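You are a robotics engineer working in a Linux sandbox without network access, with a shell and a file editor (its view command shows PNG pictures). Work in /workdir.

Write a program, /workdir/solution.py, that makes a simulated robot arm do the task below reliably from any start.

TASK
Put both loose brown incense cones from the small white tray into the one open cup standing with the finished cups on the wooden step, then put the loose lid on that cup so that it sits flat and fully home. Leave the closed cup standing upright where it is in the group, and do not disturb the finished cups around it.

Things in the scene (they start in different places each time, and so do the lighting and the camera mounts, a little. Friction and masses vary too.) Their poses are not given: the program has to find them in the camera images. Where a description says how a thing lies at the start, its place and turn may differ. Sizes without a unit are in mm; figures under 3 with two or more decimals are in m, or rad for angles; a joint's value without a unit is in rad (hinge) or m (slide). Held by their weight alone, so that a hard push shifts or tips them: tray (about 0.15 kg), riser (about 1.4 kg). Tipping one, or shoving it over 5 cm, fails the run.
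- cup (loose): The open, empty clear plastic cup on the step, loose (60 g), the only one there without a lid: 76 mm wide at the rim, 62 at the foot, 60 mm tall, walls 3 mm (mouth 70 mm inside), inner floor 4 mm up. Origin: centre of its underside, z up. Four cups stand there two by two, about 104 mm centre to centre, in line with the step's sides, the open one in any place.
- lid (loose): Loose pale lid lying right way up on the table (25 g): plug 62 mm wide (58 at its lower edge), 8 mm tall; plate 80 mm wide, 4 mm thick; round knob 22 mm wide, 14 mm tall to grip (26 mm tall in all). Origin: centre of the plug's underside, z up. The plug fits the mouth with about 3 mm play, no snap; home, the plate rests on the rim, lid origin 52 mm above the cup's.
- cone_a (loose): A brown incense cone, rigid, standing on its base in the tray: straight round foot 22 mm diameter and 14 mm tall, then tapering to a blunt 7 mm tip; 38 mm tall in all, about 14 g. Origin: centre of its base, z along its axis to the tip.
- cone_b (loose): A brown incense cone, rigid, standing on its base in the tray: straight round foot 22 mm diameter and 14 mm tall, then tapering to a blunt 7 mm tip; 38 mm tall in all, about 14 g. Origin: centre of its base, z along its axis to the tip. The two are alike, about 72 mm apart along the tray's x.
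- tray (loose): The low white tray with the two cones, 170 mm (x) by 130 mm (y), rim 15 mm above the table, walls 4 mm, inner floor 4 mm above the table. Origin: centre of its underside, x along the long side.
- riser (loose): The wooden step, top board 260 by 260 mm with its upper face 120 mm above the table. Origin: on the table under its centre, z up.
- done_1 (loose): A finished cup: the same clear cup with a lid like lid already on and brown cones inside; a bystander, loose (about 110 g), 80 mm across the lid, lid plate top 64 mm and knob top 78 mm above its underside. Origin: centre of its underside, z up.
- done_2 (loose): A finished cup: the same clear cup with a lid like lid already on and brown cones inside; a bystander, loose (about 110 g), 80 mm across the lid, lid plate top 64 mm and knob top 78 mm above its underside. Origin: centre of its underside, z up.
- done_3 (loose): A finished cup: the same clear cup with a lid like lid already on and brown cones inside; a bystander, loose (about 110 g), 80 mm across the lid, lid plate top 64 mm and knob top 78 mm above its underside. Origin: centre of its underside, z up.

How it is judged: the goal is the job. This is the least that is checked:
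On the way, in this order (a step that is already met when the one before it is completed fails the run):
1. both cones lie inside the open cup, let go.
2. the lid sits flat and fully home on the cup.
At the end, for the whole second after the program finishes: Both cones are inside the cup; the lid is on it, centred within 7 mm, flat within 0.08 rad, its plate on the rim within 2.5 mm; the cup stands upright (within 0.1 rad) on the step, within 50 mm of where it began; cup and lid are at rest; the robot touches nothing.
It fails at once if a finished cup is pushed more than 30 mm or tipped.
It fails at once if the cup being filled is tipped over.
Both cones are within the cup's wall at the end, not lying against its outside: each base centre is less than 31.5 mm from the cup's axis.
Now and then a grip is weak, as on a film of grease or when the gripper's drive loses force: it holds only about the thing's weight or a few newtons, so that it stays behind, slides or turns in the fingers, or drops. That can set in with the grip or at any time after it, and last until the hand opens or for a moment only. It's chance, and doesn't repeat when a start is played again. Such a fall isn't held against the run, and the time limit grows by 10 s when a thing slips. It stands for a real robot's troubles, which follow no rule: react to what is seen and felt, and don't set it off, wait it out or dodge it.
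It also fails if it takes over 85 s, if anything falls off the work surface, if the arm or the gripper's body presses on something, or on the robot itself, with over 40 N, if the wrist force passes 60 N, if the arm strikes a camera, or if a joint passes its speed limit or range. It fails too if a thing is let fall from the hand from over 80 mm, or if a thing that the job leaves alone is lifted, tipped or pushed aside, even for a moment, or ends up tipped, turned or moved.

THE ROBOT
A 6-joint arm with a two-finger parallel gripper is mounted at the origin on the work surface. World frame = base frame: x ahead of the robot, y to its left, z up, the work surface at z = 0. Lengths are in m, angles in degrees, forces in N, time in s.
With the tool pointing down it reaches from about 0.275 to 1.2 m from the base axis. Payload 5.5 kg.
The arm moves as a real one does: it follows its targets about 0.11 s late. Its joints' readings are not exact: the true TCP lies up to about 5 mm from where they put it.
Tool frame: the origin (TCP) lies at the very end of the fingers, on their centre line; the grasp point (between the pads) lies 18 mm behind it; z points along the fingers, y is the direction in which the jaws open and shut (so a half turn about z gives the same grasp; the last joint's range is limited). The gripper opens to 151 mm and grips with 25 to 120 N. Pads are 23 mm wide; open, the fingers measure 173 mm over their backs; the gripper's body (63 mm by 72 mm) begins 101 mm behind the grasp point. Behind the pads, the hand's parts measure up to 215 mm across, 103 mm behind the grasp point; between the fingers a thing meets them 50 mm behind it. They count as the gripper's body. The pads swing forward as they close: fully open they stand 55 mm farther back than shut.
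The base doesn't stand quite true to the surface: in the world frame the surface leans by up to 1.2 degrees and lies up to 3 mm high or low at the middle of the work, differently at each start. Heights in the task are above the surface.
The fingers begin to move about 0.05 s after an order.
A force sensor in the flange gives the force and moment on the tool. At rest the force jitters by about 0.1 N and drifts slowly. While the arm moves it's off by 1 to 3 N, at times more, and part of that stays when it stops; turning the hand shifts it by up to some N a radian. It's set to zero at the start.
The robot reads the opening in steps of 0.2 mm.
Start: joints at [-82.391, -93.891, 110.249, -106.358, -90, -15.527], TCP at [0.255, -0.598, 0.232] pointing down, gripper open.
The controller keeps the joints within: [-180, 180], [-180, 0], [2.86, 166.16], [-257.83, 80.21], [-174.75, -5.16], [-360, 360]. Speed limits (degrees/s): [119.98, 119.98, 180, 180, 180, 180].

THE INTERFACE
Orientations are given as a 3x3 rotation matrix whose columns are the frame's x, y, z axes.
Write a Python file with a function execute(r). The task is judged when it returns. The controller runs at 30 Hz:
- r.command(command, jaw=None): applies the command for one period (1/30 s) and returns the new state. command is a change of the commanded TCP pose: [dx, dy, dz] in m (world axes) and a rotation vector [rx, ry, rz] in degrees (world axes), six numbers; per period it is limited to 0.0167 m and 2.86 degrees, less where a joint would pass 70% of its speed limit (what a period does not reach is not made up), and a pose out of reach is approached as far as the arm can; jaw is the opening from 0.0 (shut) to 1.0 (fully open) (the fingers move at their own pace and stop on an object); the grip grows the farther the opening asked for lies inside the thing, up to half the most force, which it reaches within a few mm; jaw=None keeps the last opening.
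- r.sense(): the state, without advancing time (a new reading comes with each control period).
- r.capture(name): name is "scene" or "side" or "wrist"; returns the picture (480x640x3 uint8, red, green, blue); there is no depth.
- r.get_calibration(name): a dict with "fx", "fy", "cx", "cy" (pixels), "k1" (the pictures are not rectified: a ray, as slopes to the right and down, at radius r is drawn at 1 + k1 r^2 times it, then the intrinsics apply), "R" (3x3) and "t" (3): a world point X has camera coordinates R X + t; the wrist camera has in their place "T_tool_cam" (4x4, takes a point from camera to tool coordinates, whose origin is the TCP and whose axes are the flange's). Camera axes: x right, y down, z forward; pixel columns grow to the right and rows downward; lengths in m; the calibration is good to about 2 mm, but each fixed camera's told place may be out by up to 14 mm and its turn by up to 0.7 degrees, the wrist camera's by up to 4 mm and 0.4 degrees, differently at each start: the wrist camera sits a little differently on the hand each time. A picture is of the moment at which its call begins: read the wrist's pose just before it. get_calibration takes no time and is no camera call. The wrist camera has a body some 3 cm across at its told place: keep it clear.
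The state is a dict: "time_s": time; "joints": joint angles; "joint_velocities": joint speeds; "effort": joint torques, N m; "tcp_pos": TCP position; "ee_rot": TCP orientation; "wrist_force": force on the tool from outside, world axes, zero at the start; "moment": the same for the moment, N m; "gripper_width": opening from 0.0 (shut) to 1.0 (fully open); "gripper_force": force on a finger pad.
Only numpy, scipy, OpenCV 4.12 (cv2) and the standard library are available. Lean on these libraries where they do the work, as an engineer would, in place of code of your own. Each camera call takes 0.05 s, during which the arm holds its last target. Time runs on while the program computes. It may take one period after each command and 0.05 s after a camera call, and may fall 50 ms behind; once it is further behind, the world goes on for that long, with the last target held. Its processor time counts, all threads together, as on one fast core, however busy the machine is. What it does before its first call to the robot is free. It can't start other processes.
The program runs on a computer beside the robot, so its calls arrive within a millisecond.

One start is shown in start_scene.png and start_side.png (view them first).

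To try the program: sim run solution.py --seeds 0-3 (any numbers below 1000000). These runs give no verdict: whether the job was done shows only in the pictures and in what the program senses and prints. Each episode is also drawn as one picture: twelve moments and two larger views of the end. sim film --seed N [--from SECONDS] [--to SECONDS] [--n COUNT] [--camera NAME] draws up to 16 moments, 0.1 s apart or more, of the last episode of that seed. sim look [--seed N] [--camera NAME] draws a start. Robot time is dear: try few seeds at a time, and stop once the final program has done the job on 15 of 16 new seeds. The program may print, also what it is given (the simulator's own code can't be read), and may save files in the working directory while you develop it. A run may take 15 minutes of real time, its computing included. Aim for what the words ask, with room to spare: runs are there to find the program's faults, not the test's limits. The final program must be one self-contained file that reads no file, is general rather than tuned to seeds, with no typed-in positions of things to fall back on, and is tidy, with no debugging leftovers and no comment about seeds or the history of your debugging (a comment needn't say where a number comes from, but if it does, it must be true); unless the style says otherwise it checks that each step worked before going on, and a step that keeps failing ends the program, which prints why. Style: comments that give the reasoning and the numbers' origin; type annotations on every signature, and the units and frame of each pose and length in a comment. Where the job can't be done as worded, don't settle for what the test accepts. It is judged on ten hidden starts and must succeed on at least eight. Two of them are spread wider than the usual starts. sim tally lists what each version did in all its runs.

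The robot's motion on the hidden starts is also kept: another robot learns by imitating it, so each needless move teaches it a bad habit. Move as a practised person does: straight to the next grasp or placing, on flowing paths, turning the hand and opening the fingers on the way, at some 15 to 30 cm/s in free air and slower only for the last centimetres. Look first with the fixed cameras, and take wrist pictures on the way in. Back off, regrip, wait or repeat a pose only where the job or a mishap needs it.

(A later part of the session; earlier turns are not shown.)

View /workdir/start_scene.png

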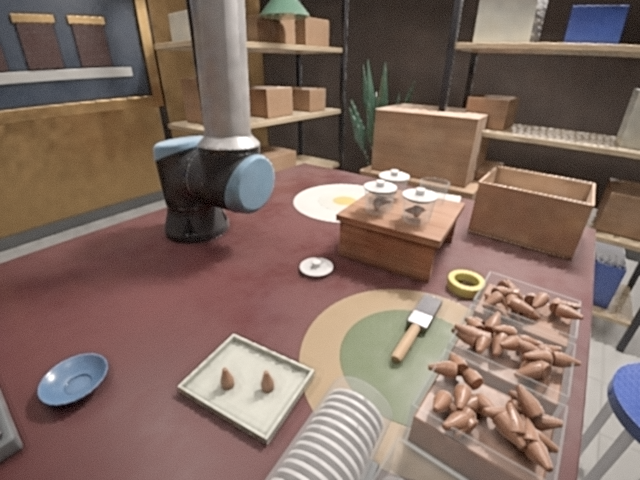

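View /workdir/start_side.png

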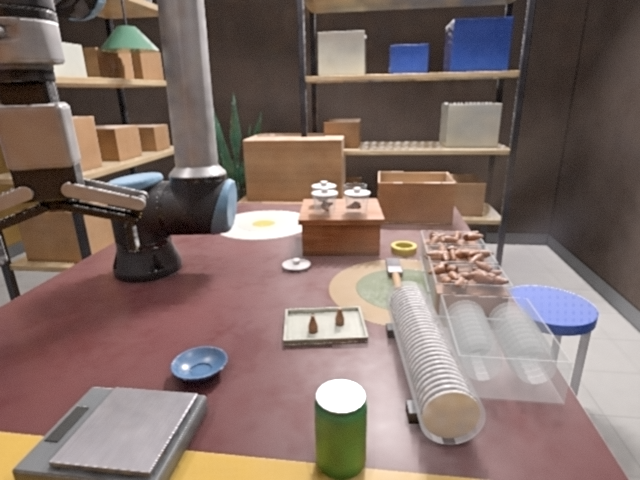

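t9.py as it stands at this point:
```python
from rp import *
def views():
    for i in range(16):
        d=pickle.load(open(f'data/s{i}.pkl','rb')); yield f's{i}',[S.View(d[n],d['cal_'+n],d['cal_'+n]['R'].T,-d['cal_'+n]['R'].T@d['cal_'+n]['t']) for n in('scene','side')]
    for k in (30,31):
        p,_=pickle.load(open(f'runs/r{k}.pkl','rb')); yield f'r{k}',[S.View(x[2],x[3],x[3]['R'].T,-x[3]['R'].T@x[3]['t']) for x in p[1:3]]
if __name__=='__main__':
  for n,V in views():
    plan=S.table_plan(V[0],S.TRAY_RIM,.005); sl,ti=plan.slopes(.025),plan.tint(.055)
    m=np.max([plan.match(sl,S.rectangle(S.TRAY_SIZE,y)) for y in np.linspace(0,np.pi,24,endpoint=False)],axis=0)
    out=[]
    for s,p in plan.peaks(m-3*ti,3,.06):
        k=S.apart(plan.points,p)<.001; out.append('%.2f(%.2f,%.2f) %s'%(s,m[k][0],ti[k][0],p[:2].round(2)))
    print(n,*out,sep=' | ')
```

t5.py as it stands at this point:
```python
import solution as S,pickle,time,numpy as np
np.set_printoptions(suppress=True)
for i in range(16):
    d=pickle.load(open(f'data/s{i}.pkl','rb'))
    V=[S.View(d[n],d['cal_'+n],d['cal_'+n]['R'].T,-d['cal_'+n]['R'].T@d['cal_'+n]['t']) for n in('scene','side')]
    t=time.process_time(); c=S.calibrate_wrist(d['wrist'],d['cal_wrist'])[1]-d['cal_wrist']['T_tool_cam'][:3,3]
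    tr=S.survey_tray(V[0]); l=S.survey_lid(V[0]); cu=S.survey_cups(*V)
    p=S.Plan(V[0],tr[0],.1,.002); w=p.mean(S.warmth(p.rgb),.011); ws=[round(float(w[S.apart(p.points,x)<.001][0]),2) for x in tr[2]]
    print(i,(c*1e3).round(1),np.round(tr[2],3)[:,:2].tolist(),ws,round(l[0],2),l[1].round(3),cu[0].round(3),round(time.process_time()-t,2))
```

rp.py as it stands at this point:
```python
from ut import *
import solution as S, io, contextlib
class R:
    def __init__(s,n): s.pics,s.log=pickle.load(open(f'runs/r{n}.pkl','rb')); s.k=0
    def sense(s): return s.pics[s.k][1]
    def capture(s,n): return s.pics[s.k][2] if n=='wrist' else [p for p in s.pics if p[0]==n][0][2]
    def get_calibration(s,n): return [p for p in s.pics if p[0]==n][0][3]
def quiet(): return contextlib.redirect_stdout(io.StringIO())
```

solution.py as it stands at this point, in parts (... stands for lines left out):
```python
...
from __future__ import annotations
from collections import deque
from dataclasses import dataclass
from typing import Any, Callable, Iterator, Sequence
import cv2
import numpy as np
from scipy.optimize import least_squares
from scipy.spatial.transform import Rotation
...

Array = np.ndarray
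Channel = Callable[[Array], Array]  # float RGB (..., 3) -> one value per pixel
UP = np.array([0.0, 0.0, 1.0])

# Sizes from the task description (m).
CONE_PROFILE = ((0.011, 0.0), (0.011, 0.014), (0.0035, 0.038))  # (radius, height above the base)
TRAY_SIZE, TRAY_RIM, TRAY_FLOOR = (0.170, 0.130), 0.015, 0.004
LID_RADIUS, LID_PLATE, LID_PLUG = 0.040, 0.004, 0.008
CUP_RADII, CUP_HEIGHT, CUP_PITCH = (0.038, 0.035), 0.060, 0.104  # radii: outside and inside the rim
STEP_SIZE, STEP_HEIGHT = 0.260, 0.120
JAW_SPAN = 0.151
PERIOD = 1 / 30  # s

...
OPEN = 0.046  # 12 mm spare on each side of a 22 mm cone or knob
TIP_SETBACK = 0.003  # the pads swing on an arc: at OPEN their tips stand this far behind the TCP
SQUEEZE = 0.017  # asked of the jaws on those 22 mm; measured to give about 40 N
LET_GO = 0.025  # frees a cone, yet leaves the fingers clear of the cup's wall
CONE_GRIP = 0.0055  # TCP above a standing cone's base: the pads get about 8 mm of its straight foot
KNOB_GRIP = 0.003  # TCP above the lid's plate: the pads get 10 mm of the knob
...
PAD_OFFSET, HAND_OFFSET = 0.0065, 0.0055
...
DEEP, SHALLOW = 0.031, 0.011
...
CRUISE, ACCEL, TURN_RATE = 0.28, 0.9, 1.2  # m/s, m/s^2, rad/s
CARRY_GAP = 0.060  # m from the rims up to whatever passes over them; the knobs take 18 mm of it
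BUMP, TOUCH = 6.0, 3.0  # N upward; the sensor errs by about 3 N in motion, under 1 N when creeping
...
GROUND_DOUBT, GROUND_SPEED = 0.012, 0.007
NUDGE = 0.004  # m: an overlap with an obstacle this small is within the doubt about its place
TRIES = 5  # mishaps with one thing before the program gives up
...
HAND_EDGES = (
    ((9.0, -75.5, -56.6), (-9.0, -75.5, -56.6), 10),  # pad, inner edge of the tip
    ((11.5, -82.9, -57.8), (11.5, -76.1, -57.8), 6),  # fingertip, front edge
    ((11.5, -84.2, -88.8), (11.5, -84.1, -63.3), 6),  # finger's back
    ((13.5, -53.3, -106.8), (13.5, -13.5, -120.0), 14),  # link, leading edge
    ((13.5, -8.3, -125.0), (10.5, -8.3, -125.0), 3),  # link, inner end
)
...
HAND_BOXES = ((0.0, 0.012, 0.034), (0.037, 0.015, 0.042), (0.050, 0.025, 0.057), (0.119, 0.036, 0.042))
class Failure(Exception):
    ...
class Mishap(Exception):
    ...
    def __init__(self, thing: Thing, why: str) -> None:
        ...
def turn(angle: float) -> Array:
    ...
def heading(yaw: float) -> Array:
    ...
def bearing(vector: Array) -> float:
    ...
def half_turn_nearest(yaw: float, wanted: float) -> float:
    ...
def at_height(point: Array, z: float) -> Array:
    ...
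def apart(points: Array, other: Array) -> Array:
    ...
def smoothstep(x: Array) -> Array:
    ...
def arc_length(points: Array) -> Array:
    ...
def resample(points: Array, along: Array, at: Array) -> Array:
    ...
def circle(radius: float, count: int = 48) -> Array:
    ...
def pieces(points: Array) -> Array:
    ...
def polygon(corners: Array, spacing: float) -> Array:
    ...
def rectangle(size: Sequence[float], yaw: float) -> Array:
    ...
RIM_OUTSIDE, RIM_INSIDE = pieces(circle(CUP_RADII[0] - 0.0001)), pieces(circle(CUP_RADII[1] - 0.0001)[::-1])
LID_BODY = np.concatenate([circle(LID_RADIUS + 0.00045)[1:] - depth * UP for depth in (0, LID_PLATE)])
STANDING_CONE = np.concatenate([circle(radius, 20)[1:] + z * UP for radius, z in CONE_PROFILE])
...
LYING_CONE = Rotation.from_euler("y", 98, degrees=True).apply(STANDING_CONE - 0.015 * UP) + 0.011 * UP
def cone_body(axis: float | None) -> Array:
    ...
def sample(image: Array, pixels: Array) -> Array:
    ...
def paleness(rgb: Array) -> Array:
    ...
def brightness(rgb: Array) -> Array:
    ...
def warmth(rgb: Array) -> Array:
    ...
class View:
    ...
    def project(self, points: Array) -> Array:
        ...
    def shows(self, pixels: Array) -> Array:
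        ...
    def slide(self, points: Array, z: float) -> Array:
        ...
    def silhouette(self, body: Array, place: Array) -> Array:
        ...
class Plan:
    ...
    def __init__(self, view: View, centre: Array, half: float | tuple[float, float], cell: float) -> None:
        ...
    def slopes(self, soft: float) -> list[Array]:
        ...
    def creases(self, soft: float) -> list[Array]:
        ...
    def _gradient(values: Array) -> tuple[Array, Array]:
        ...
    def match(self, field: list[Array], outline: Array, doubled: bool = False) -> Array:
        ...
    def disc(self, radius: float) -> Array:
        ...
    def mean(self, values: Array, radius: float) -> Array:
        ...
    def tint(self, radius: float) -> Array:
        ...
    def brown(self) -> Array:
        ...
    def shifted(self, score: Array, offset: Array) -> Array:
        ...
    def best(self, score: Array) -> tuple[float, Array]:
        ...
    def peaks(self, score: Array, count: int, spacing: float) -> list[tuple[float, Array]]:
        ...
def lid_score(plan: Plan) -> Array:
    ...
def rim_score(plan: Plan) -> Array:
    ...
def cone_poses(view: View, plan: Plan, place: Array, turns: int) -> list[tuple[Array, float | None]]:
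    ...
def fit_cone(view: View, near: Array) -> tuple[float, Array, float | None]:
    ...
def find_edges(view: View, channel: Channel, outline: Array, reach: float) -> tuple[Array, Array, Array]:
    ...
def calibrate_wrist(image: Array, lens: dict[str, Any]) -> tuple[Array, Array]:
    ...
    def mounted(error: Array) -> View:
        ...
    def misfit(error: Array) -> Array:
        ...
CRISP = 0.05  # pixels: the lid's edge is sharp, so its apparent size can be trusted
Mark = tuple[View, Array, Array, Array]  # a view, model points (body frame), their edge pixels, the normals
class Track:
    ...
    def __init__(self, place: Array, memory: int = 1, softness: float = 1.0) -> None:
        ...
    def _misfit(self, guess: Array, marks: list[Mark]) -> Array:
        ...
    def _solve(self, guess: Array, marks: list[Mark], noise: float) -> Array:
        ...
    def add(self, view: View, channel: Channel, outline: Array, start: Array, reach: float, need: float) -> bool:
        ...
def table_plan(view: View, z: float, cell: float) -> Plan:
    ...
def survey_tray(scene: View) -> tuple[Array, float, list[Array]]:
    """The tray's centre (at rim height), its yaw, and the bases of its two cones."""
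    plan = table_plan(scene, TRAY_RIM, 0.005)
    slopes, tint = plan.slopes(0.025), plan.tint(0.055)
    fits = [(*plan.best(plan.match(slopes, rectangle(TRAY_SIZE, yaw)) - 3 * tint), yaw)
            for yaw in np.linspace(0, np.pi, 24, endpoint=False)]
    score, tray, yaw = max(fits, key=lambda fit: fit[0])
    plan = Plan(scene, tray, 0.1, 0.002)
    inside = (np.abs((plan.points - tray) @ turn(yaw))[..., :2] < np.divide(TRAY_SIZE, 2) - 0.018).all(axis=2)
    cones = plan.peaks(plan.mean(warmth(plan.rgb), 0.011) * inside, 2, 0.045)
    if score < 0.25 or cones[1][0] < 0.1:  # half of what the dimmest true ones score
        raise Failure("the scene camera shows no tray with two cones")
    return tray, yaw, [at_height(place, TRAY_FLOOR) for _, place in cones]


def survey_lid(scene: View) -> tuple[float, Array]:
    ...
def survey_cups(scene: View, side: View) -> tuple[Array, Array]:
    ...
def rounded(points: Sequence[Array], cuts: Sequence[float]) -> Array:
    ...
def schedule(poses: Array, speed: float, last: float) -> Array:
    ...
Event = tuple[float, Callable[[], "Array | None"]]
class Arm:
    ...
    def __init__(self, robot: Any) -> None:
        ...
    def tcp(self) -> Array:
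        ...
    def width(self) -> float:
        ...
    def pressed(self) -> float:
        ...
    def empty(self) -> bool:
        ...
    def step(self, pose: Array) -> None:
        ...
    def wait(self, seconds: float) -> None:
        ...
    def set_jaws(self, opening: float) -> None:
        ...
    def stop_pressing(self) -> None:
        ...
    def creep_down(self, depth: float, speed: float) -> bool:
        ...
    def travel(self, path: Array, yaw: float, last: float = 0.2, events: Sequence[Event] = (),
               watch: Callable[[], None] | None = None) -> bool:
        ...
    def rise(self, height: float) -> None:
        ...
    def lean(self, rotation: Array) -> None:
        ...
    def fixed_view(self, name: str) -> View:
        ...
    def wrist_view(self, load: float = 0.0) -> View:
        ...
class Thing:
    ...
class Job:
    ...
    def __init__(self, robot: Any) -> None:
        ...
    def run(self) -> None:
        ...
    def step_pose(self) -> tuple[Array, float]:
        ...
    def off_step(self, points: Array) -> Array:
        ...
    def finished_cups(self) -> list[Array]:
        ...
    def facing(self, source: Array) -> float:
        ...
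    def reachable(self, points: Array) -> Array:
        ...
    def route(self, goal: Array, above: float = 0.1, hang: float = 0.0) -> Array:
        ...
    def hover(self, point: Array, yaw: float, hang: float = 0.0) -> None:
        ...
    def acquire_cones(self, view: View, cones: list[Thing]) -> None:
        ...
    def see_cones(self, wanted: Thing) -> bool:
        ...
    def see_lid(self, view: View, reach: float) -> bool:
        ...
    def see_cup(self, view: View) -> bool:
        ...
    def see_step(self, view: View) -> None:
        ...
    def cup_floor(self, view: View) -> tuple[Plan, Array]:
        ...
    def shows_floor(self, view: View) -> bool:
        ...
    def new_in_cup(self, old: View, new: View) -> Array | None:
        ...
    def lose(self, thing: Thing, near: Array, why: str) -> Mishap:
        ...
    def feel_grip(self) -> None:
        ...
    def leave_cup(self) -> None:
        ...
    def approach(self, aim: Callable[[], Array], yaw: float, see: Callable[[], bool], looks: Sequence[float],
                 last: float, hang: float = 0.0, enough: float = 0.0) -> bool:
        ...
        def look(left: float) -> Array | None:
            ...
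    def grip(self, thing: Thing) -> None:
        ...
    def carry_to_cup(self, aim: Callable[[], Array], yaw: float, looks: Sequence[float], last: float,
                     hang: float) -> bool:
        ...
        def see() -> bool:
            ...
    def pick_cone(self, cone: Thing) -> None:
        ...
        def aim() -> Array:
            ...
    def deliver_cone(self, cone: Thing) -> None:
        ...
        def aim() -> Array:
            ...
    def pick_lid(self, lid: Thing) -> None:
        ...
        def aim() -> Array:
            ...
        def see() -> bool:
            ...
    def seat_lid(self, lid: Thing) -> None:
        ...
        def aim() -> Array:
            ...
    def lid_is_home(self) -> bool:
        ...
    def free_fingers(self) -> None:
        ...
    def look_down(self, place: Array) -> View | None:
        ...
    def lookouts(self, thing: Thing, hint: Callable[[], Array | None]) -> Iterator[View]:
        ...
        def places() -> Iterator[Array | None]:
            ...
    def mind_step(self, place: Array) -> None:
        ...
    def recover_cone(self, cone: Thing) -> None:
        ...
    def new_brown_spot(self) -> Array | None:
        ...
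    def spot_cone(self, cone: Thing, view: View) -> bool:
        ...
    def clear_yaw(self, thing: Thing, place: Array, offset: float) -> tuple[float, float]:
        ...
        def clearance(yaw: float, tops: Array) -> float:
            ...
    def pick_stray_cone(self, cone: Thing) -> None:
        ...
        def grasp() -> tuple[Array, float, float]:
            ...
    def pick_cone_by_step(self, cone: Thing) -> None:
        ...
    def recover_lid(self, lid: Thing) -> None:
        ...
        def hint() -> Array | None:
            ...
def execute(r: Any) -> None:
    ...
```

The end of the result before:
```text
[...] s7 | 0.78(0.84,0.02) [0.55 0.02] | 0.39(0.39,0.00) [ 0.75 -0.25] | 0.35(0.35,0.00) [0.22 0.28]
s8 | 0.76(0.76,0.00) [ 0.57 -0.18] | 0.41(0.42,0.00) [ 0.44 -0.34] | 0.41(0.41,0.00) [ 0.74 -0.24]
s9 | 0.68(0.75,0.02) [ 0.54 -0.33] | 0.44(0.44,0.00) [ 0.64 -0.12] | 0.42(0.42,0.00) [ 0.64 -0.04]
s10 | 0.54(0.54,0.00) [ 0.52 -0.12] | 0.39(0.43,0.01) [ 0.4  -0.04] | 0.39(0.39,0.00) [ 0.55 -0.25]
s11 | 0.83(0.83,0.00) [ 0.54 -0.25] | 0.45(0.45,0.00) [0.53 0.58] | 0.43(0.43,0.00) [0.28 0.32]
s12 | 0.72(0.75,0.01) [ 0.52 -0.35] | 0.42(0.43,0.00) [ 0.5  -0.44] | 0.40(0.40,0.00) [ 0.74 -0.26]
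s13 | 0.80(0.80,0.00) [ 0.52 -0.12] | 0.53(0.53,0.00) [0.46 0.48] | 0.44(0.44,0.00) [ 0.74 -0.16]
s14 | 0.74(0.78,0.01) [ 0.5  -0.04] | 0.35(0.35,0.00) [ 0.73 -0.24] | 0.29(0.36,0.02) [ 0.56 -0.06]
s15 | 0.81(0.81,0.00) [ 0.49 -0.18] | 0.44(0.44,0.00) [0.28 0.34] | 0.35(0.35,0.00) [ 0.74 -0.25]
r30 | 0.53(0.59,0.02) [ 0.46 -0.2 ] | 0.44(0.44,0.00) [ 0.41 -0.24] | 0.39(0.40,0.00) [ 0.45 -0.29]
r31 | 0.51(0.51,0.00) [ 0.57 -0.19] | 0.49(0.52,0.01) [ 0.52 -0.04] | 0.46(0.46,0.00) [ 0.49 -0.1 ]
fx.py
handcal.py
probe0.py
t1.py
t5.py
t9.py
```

```bash
cd /workdir && cat probe0.py; ls data; sim tally | tail -30
```

```text
import numpy as np, pickle, time
def execute(r):
    s=r.sense()
    d={'state':s}
    for n in ('scene','side','wrist'):
        d[n]=r.capture(n); d['cal_'+n]=r.get_calibration(n)
    pickle.dump(d,open(f'/workdir/data/start_{time.time_ns()}.pkl','wb'))
p1.pkl
s0.pkl
s1.pkl
s10.pkl
s11.pkl
s12.pkl
s13.pkl
s14.pkl
s15.pkl
s2.pkl
s3.pkl
s4.pkl
s5.pkl
s6.pkl
s7.pkl
s8.pkl
s9.pkl
version 1, probe0.py: 2 runs, on seeds 0-1; peak wrist force 0 N, highest fall 0 mm, largest shift of a thing to be left alone 0 mm
version 2, probe0.py: 14 runs, on seeds 2-15; peak wrist force 0 N, highest fall 0 mm, largest shift of a thing to be left alone 0 mm
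version 3, probe1.py: 1 runs, on seeds 0; peak wrist force 4 N, highest fall 0 mm, largest shift of a thing to be left alone 0 mm
version 4, dev.py: 1 runs, on seeds 0; peak wrist force 15 N, highest fall 15 mm, largest shift of a thing to be left alone 0 mm
version 5, dev_touch.py: 5 runs, on seeds 0-4; peak wrist force 15 N, highest fall 20 mm, largest shift of a thing to be left alone 1 mm
version 6, dev_drop.py: 4 runs, on seeds 5-8; peak wrist force 10 N, highest fall 135 mm, largest shift of a thing to be left alone 1 mm
version 7, dev_deep.py: 1 runs, on seeds 2; peak wrist force 9 N, highest fall 0 mm, largest shift of a thing to be left alone 130 mm
version 8, dev.py: 8 runs, on seeds 9-16; peak wrist force 35 N, highest fall 172 mm, largest shift of a thing to be left alone 1 mm
version 9, dev.py: 13 runs, on seeds 13-20,100,103; peak wrist force 23 N, highest fall 176 mm, largest shift of a thing to be left alone 6 mm
version 10, solution.py as it stands: 4 runs, on seeds 100-103; peak wrist force 11 N, highest fall 12 mm, largest shift of a thing to be left alone 1 mm
```

```bash
cd /workdir && for s in $(seq 16 39); do sim run probe0.py --seeds $((s+200)) >/dev/null; mv data/start_*.pkl data/s$s.pkl; done; ls data | wc -l
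sed -i 's/range(16)/range(40)/' t9.py
cat > t12.py <<'E'
from t9 import *
L=[]
for n,V in views():
    im=V[0].image.copy()
    try:
        tr=S.survey_tray(V[0]); pts=[tr[0],*tr[2]]
    except S.Failure as e: print(n,e); pts=[]
    l=S.survey_lid(V[0]); pts.append(l[1])
    try: pts.append(S.survey_cups(*V)[0])
    except S.Failure as e: print(n,e)
    for p in pts: cv2.circle(im,tuple(int(x) for x in V[0].project(p)),4,(0,255,0),-1)
    im=im[120:480,100:520].copy(); cv2.putText(im,f'{n} {l[0]:.2f}',(5,20),0,.7,(255,255,0),2); L.append(cv2.resize(im,None,fx=.8,fy=.8))
save('m.png',grid(L[16:],6))
E
python t12.py
```

View /workdir/m.png

```text
41
```

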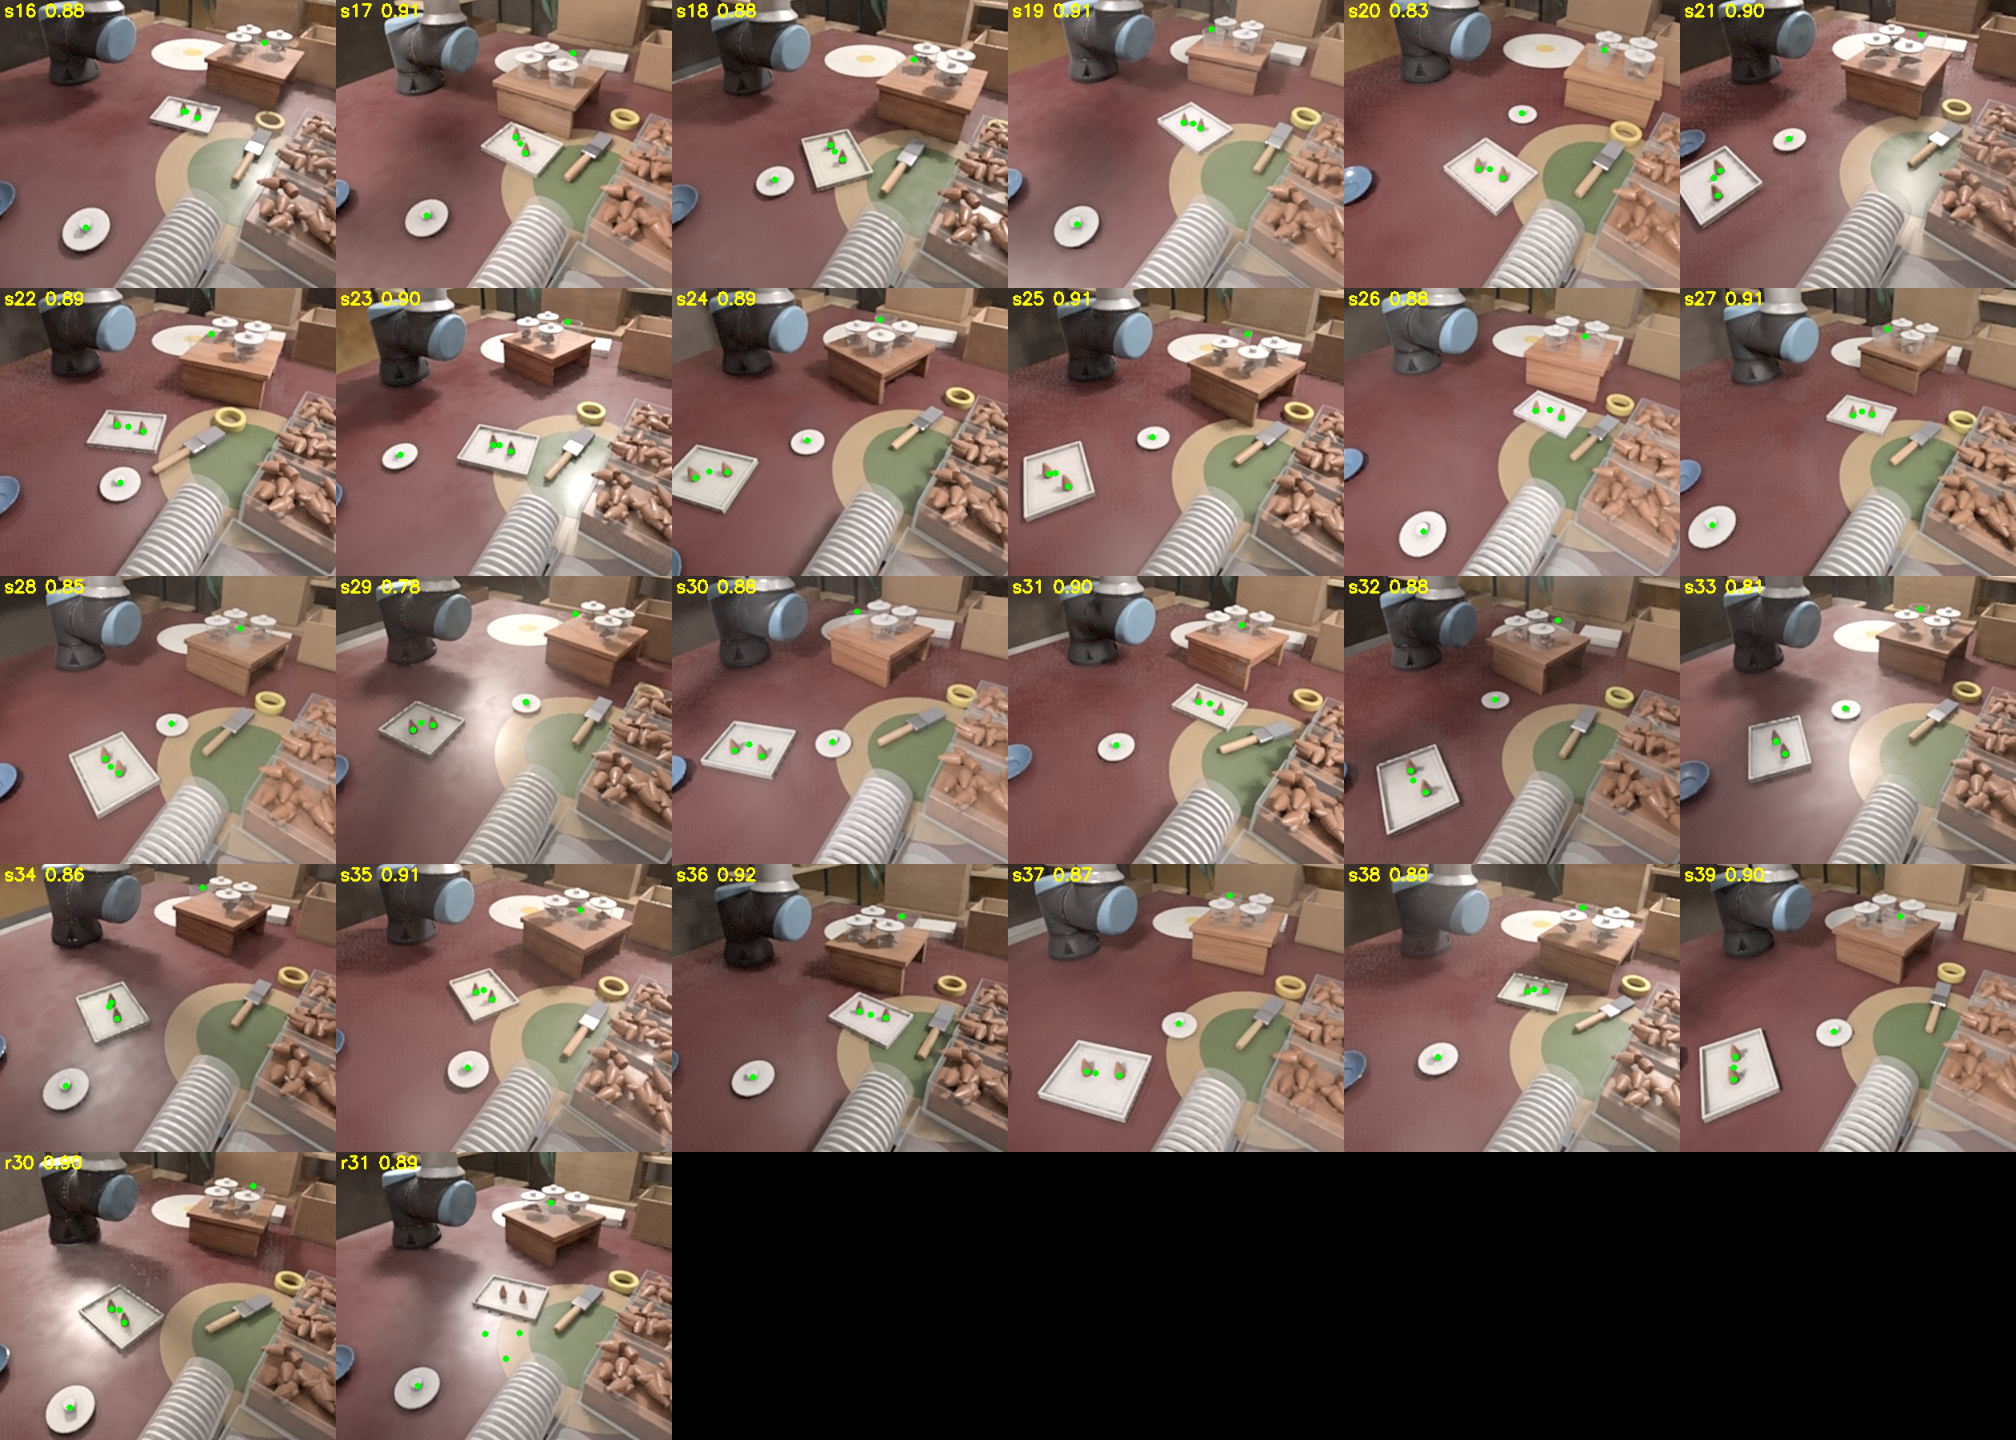

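```bash
cd /workdir && cat > t13.py <<'E'
from t9 import *
res={}
for n,V in views():
    plan=S.table_plan(V[0],S.TRAY_RIM,.005); sl,ti=plan.slopes(.025),plan.tint(.055)
    tr=S.survey_tray(V[0])[0] if n!='r31' else np.array([.52,-.04,0])
    tint=(S.brightness(plan.rgb)-S.paleness(plan.rgb))
    warm=S.warmth(plan.rgb)
    th=cv2.morphologyEx(tint,cv2.MORPH_TOPHAT,plan.disc(.02))
    dark=cv2.morphologyEx(S.paleness(plan.rgb),cv2.MORPH_BLACKHAT,plan.disc(.02))
    opts={'none':0*th,'th':plan.mean(th,.008),'min':plan.mean(np.minimum(th,dark),.008),'wth':plan.mean(cv2.morphologyEx(warm,cv2.MORPH_TOPHAT,plan.disc(.02)),.008),'dark':plan.mean(dark,.008)}
    ys=np.linspace(0,np.pi,24,endpoint=False)
    M=[plan.match(sl,S.rectangle(S.TRAY_SIZE,y))-3*ti for y in ys]
    near=S.apart(plan.points,tr)<.025; far=S.apart(plan.points,tr)>.05
    for k,sp in opts.items():
        sp=cv2.dilate(sp*plan.seen,plan.disc(.02))
        P=[np.minimum(plan.shifted(sp,.036*S.heading(y)),plan.shifted(sp,-.036*S.heading(y))) for y in ys]
        for w in (1,2):
            sc=np.max([m+w*p for m,p in zip(M,P)],axis=0)
            res.setdefault((k,w),[]).append((sc[near].max(),sc[far].max()))
for k,v in res.items():
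    v=np.array(v); print(k,'true min %.2f med %.2f false max %.2f  margins'%(v[:,0].min(),np.median(v[:,0]),v[:,1].max()),np.sort(v[:,0]-v[:,1])[:5].round(2))
E
python t13.py
```

```text
('none', 1) true min 0.49 med 0.75 false max 0.55  margins [-0.02  0.08  0.12  0.13  0.16]
('none', 2) true min 0.49 med 0.75 false max 0.55  margins [-0.02  0.08  0.12  0.13  0.16]
('th', 1) true min 0.59 med 0.93 false max 0.56  margins [0.13 0.16 0.23 0.23 0.33]
('th', 2) true min 0.66 med 1.10 false max 0.77  margins [0.17 0.29 0.34 0.37 0.46]
('min', 1) true min 0.59 med 0.93 false max 0.56  margins [0.13 0.16 0.23 0.23 0.32]
('min', 2) true min 0.66 med 1.10 false max 0.77  margins [0.17 0.29 0.34 0.37 0.45]
('wth', 1) true min 0.62 med 1.06 false max 0.77  margins [0.09 0.23 0.28 0.29 0.36]
('wth', 2) true min 0.80 med 1.33 false max 1.19  margins [0.1  0.24 0.3  0.34 0.34]
('dark', 1) true min 0.86 med 1.20 false max 1.00  margins [0.06 0.15 0.34 0.36 0.36]
('dark', 2) true min 1.22 med 1.64 false max 1.60  margins [0.1  0.26 0.33 0.37 0.38]
```

```bash
cd /workdir && cat > t13.py <<'E'
from t9 import *
res={};N=[]
for n,V in views():
    N.append(n)
    plan=S.table_plan(V[0],S.TRAY_RIM,.005); sl,ti=plan.slopes(.025),plan.tint(.055)
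    tr=S.survey_tray(V[0])[0] if n!='r31' else np.array([.52,-.04,0])
    tint=(S.brightness(plan.rgb)-S.paleness(plan.rgb))
    op=cv2.morphologyEx(tint,cv2.MORPH_OPEN,plan.disc(.02)); th=tint-op
    opts={'th':plan.mean(th,.008),'th-op':plan.mean(th-op,.008),'th-m':plan.mean(th,.008)-plan.mean(th,.035),'th-2m':plan.mean(tint,.008)-plan.mean(tint,.035)}
    ys=np.linspace(0,np.pi,24,endpoint=False)
    M=[plan.match(sl,S.rectangle(S.TRAY_SIZE,y))-3*ti for y in ys]
    cr=plan.creases(.04); C=[plan.match(cr,S.rectangle(S.TRAY_SIZE,y),True) for y in ys]
    near=S.apart(plan.points,tr)<.025; far=S.apart(plan.points,tr)>.05
    for k,sp in opts.items():
        sp=cv2.dilate(sp*plan.seen,plan.disc(.02))
        P=[np.minimum(plan.shifted(sp,.036*S.heading(y)),plan.shifted(sp,-.036*S.heading(y))) for y in ys]
        for w in (2,4):
          for c in (0,1):
            sc=np.max([m+w*p+c*x for m,p,x in zip(M,P,C)],axis=0)
            res.setdefault((k,w,c),[]).append((sc[near].max(),sc[far].max()))
for k,v in res.items():
    v=np.array(v); d=(v[:,0]-v[:,1])/v[:,0]; print(k,'true min %.2f med %.2f false max %.2f  margins'%(v[:,0].min(),np.median(v[:,0]),v[:,1].max()),np.sort(d)[:5].round(2),[N[i] for i in np.argsort(d)[:3]])
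E
python t13.py
```

```text
('th', 2, 0) true min 0.66 med 1.10 false max 0.77  margins [0.26 0.35 0.38 0.43 0.44] ['s0', 'r31', 's15']
('th', 2, 1) true min 1.10 med 1.87 false max 1.01  margins [0.39 0.41 0.46 0.46 0.5 ] ['s0', 'r31', 's5']
('th', 4, 0) true min 0.89 med 1.44 false max 1.19  margins [0.28 0.35 0.36 0.36 0.39] ['s15', 's16', 's0']
('th', 4, 1) true min 1.30 med 2.22 false max 1.38  margins [0.43 0.43 0.47 0.51 0.52] ['s15', 's0', 's13']
('th-op', 2, 0) true min 0.57 med 0.97 false max 0.71  margins [0.27 0.4  0.4  0.41 0.43] ['s0', 's15', 'r30']
('th-op', 2, 1) true min 1.01 med 1.77 false max 0.92  margins [0.39 0.46 0.48 0.49 0.5 ] ['s0', 'r31', 's38']
('th-op', 4, 0) true min 0.70 med 1.21 false max 1.07  margins [0.3  0.41 0.46 0.48 0.51] ['s15', 's0', 's12']
('th-op', 4, 1) true min 1.12 med 1.98 false max 1.26  margins [0.45 0.46 0.53 0.58 0.58] ['s0', 's15', 's10']
('th-m', 2, 0) true min 0.61 med 1.03 false max 0.62  margins [0.22 0.3  0.41 0.42 0.45] ['s0', 'r31', 's10']
('th-m', 2, 1) true min 1.04 med 1.78 false max 1.00  margins [0.37 0.38 0.43 0.44 0.48] ['s0', 'r31', 's38']
('th-m', 4, 0) true min 0.78 med 1.29 false max 0.89  margins [0.32 0.39 0.41 0.42 0.44] ['s0', 's15', 's16']
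('th-m', 4, 1) true min 1.20 med 2.05 false max 1.09  margins [0.43 0.49 0.51 0.51 0.52] ['s0', 'r31', 's38']
('th-2m', 2, 0) true min 0.61 med 1.03 false max 0.56  margins [0.23 0.3  0.41 0.42 0.46] ['s0', 'r31', 'r30']
('th-2m', 2, 1) true min 1.04 med 1.78 false max 1.00  margins [0.36 0.38 0.43 0.44 0.47] ['s0', 'r31', 's38']
('th-2m', 4, 0) true min 0.78 med 1.29 false max 0.78  margins [0.32 0.38 0.41 0.42 0.45] ['s0', 's16', 'r31']
('th-2m', 4, 1) true min 1.19 med 2.05 false max 1.02  margins [0.41 0.49 0.51 0.52 0.52] ['s0', 'r31', 's38']
```

```bash
cd /workdir && python - <<'E'
s=open('solution.py').read()
a=s.index('    plan = table_plan(scene, TRAY_RIM, 0.005)'); b=s.index('    plan = Plan(scene, tray, 0.1, 0.002)')
s=s[:a]+'''    plan = table_plan(scene, TRAY_RIM, 0.005)
    slopes, creases, tint = plan.slopes(0.025), plan.creases(0.04), plan.tint(0.055)
    colour = brightness(plan.rgb) - paleness(plan.rgb)
    spots = cv2.dilate((plan.mean(colour, 0.008) - plan.mean(colour, 0.035)) * plan.seen, plan.disc(0.02))
    fits = []
    for yaw in np.linspace(0, np.pi, 24, endpoint=False):
        # Glare on the table is a white patch too, but it has no sharp rim and no pair of coloured spots.
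        rim = rectangle(TRAY_SIZE, yaw)
        pair = np.minimum(*(plan.shifted(spots, side * CONE_SPACING / 2 * heading(yaw)) for side in (-1, 1)))
        score = plan.match(slopes, rim) + plan.match(creases, rim, doubled=True) + 4 * pair - 3 * tint
        fits.append((*plan.best(score), yaw))
    score, tray, yaw = max(fits, key=lambda fit: fit[0])
'''+s[b:]
s=s.replace("if score < 0.25 or cones[1][0] < 0.1:","if score < 0.6 or cones[1][0] < 0.1:")
s=s.replace("TRAY_SIZE, TRAY_RIM, TRAY_FLOOR = (0.170, 0.130), 0.015, 0.004","TRAY_SIZE, TRAY_RIM, TRAY_FLOOR, CONE_SPACING = (0.170, 0.130), 0.015, 0.004, 0.072")
open('solution.py','w').write(s)
E
python t5.py | awk '{print $NF}' | tr '\n' ' '
cat > t14.py <<'E'
from rp import *
import os
# known standing cones in the tray: replay the first looks, then score them with the search's detector
D=[]
for k in range(32):
    try:
        r=R(k)
        if [p[0] for p in r.pics[:3]]!=['wrist','scene','side']: continue
        with quiet(): j=S.Job(r)
        vs=[]
        for r.k in (3,4,5):
            vs.append(j.arm.wrist_view()); j.see_cones(j.cones[0])
        for c in j.cones:
            if len(c.track.marks)>1:
                for v in vs:
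                    if v.shows(v.project(S.STANDING_CONE+c.track.place)[None]).all(): D.append((k,v,c.track.place))
    except Exception as e: print(k,e)
pickle.dump(D,open('data/cones.pk','wb'))
L=[]
for k,v,p in D:
    s,pl,ax=S.fit_cone(v,p); plan=S.Plan(v,p+.011*S.UP,.03,.001)
    hsv=cv2.cvtColor(plan.rgb,cv2.COLOR_RGB2HSV); m=S.apart(plan.points,p)<.008
    if s<.7: print(k,'%.2f'%s,ax is None,'hue',np.percentile(hsv[m,0],[10,50,90]).round(),'sat',np.percentile(hsv[m,1],[10,50,90]).round(2),'brown %.2f'%plan.brown()[m].mean())
print(len(D))
E
python t14.py
```

```text
0.73 0.69 0.68 0.7 0.7 0.7 0.7 0.5 0.51 0.52 0.51 0.51 0.5 0.58 0.66 0.49 3 0.65 True hue [22. 23. 25.] sat [0.15 0.23 0.35] brown 0.96
8 0.68 True hue [23. 24. 26.] sat [0.14 0.22 0.35] brown 0.96
13 0.70 True hue [23. 25. 28.] sat [0.17 0.2  0.29] brown 0.99
18 0.68 True hue [20. 21. 22.] sat [0.13 0.18 0.29] brown 0.89
21 0.64 True hue [20. 21. 22.] sat [0.12 0.18 0.29] brown 0.85
23 0.63 True hue [16. 19. 21.] sat [0.13 0.17 0.33] brown 0.89
27 0.63 True hue [16. 19. 22.] sat [0.12 0.17 0.33] brown 0.86
30 0.65 True hue [24. 27. 30.] sat [0.13 0.17 0.25] brown 0.76
169
```

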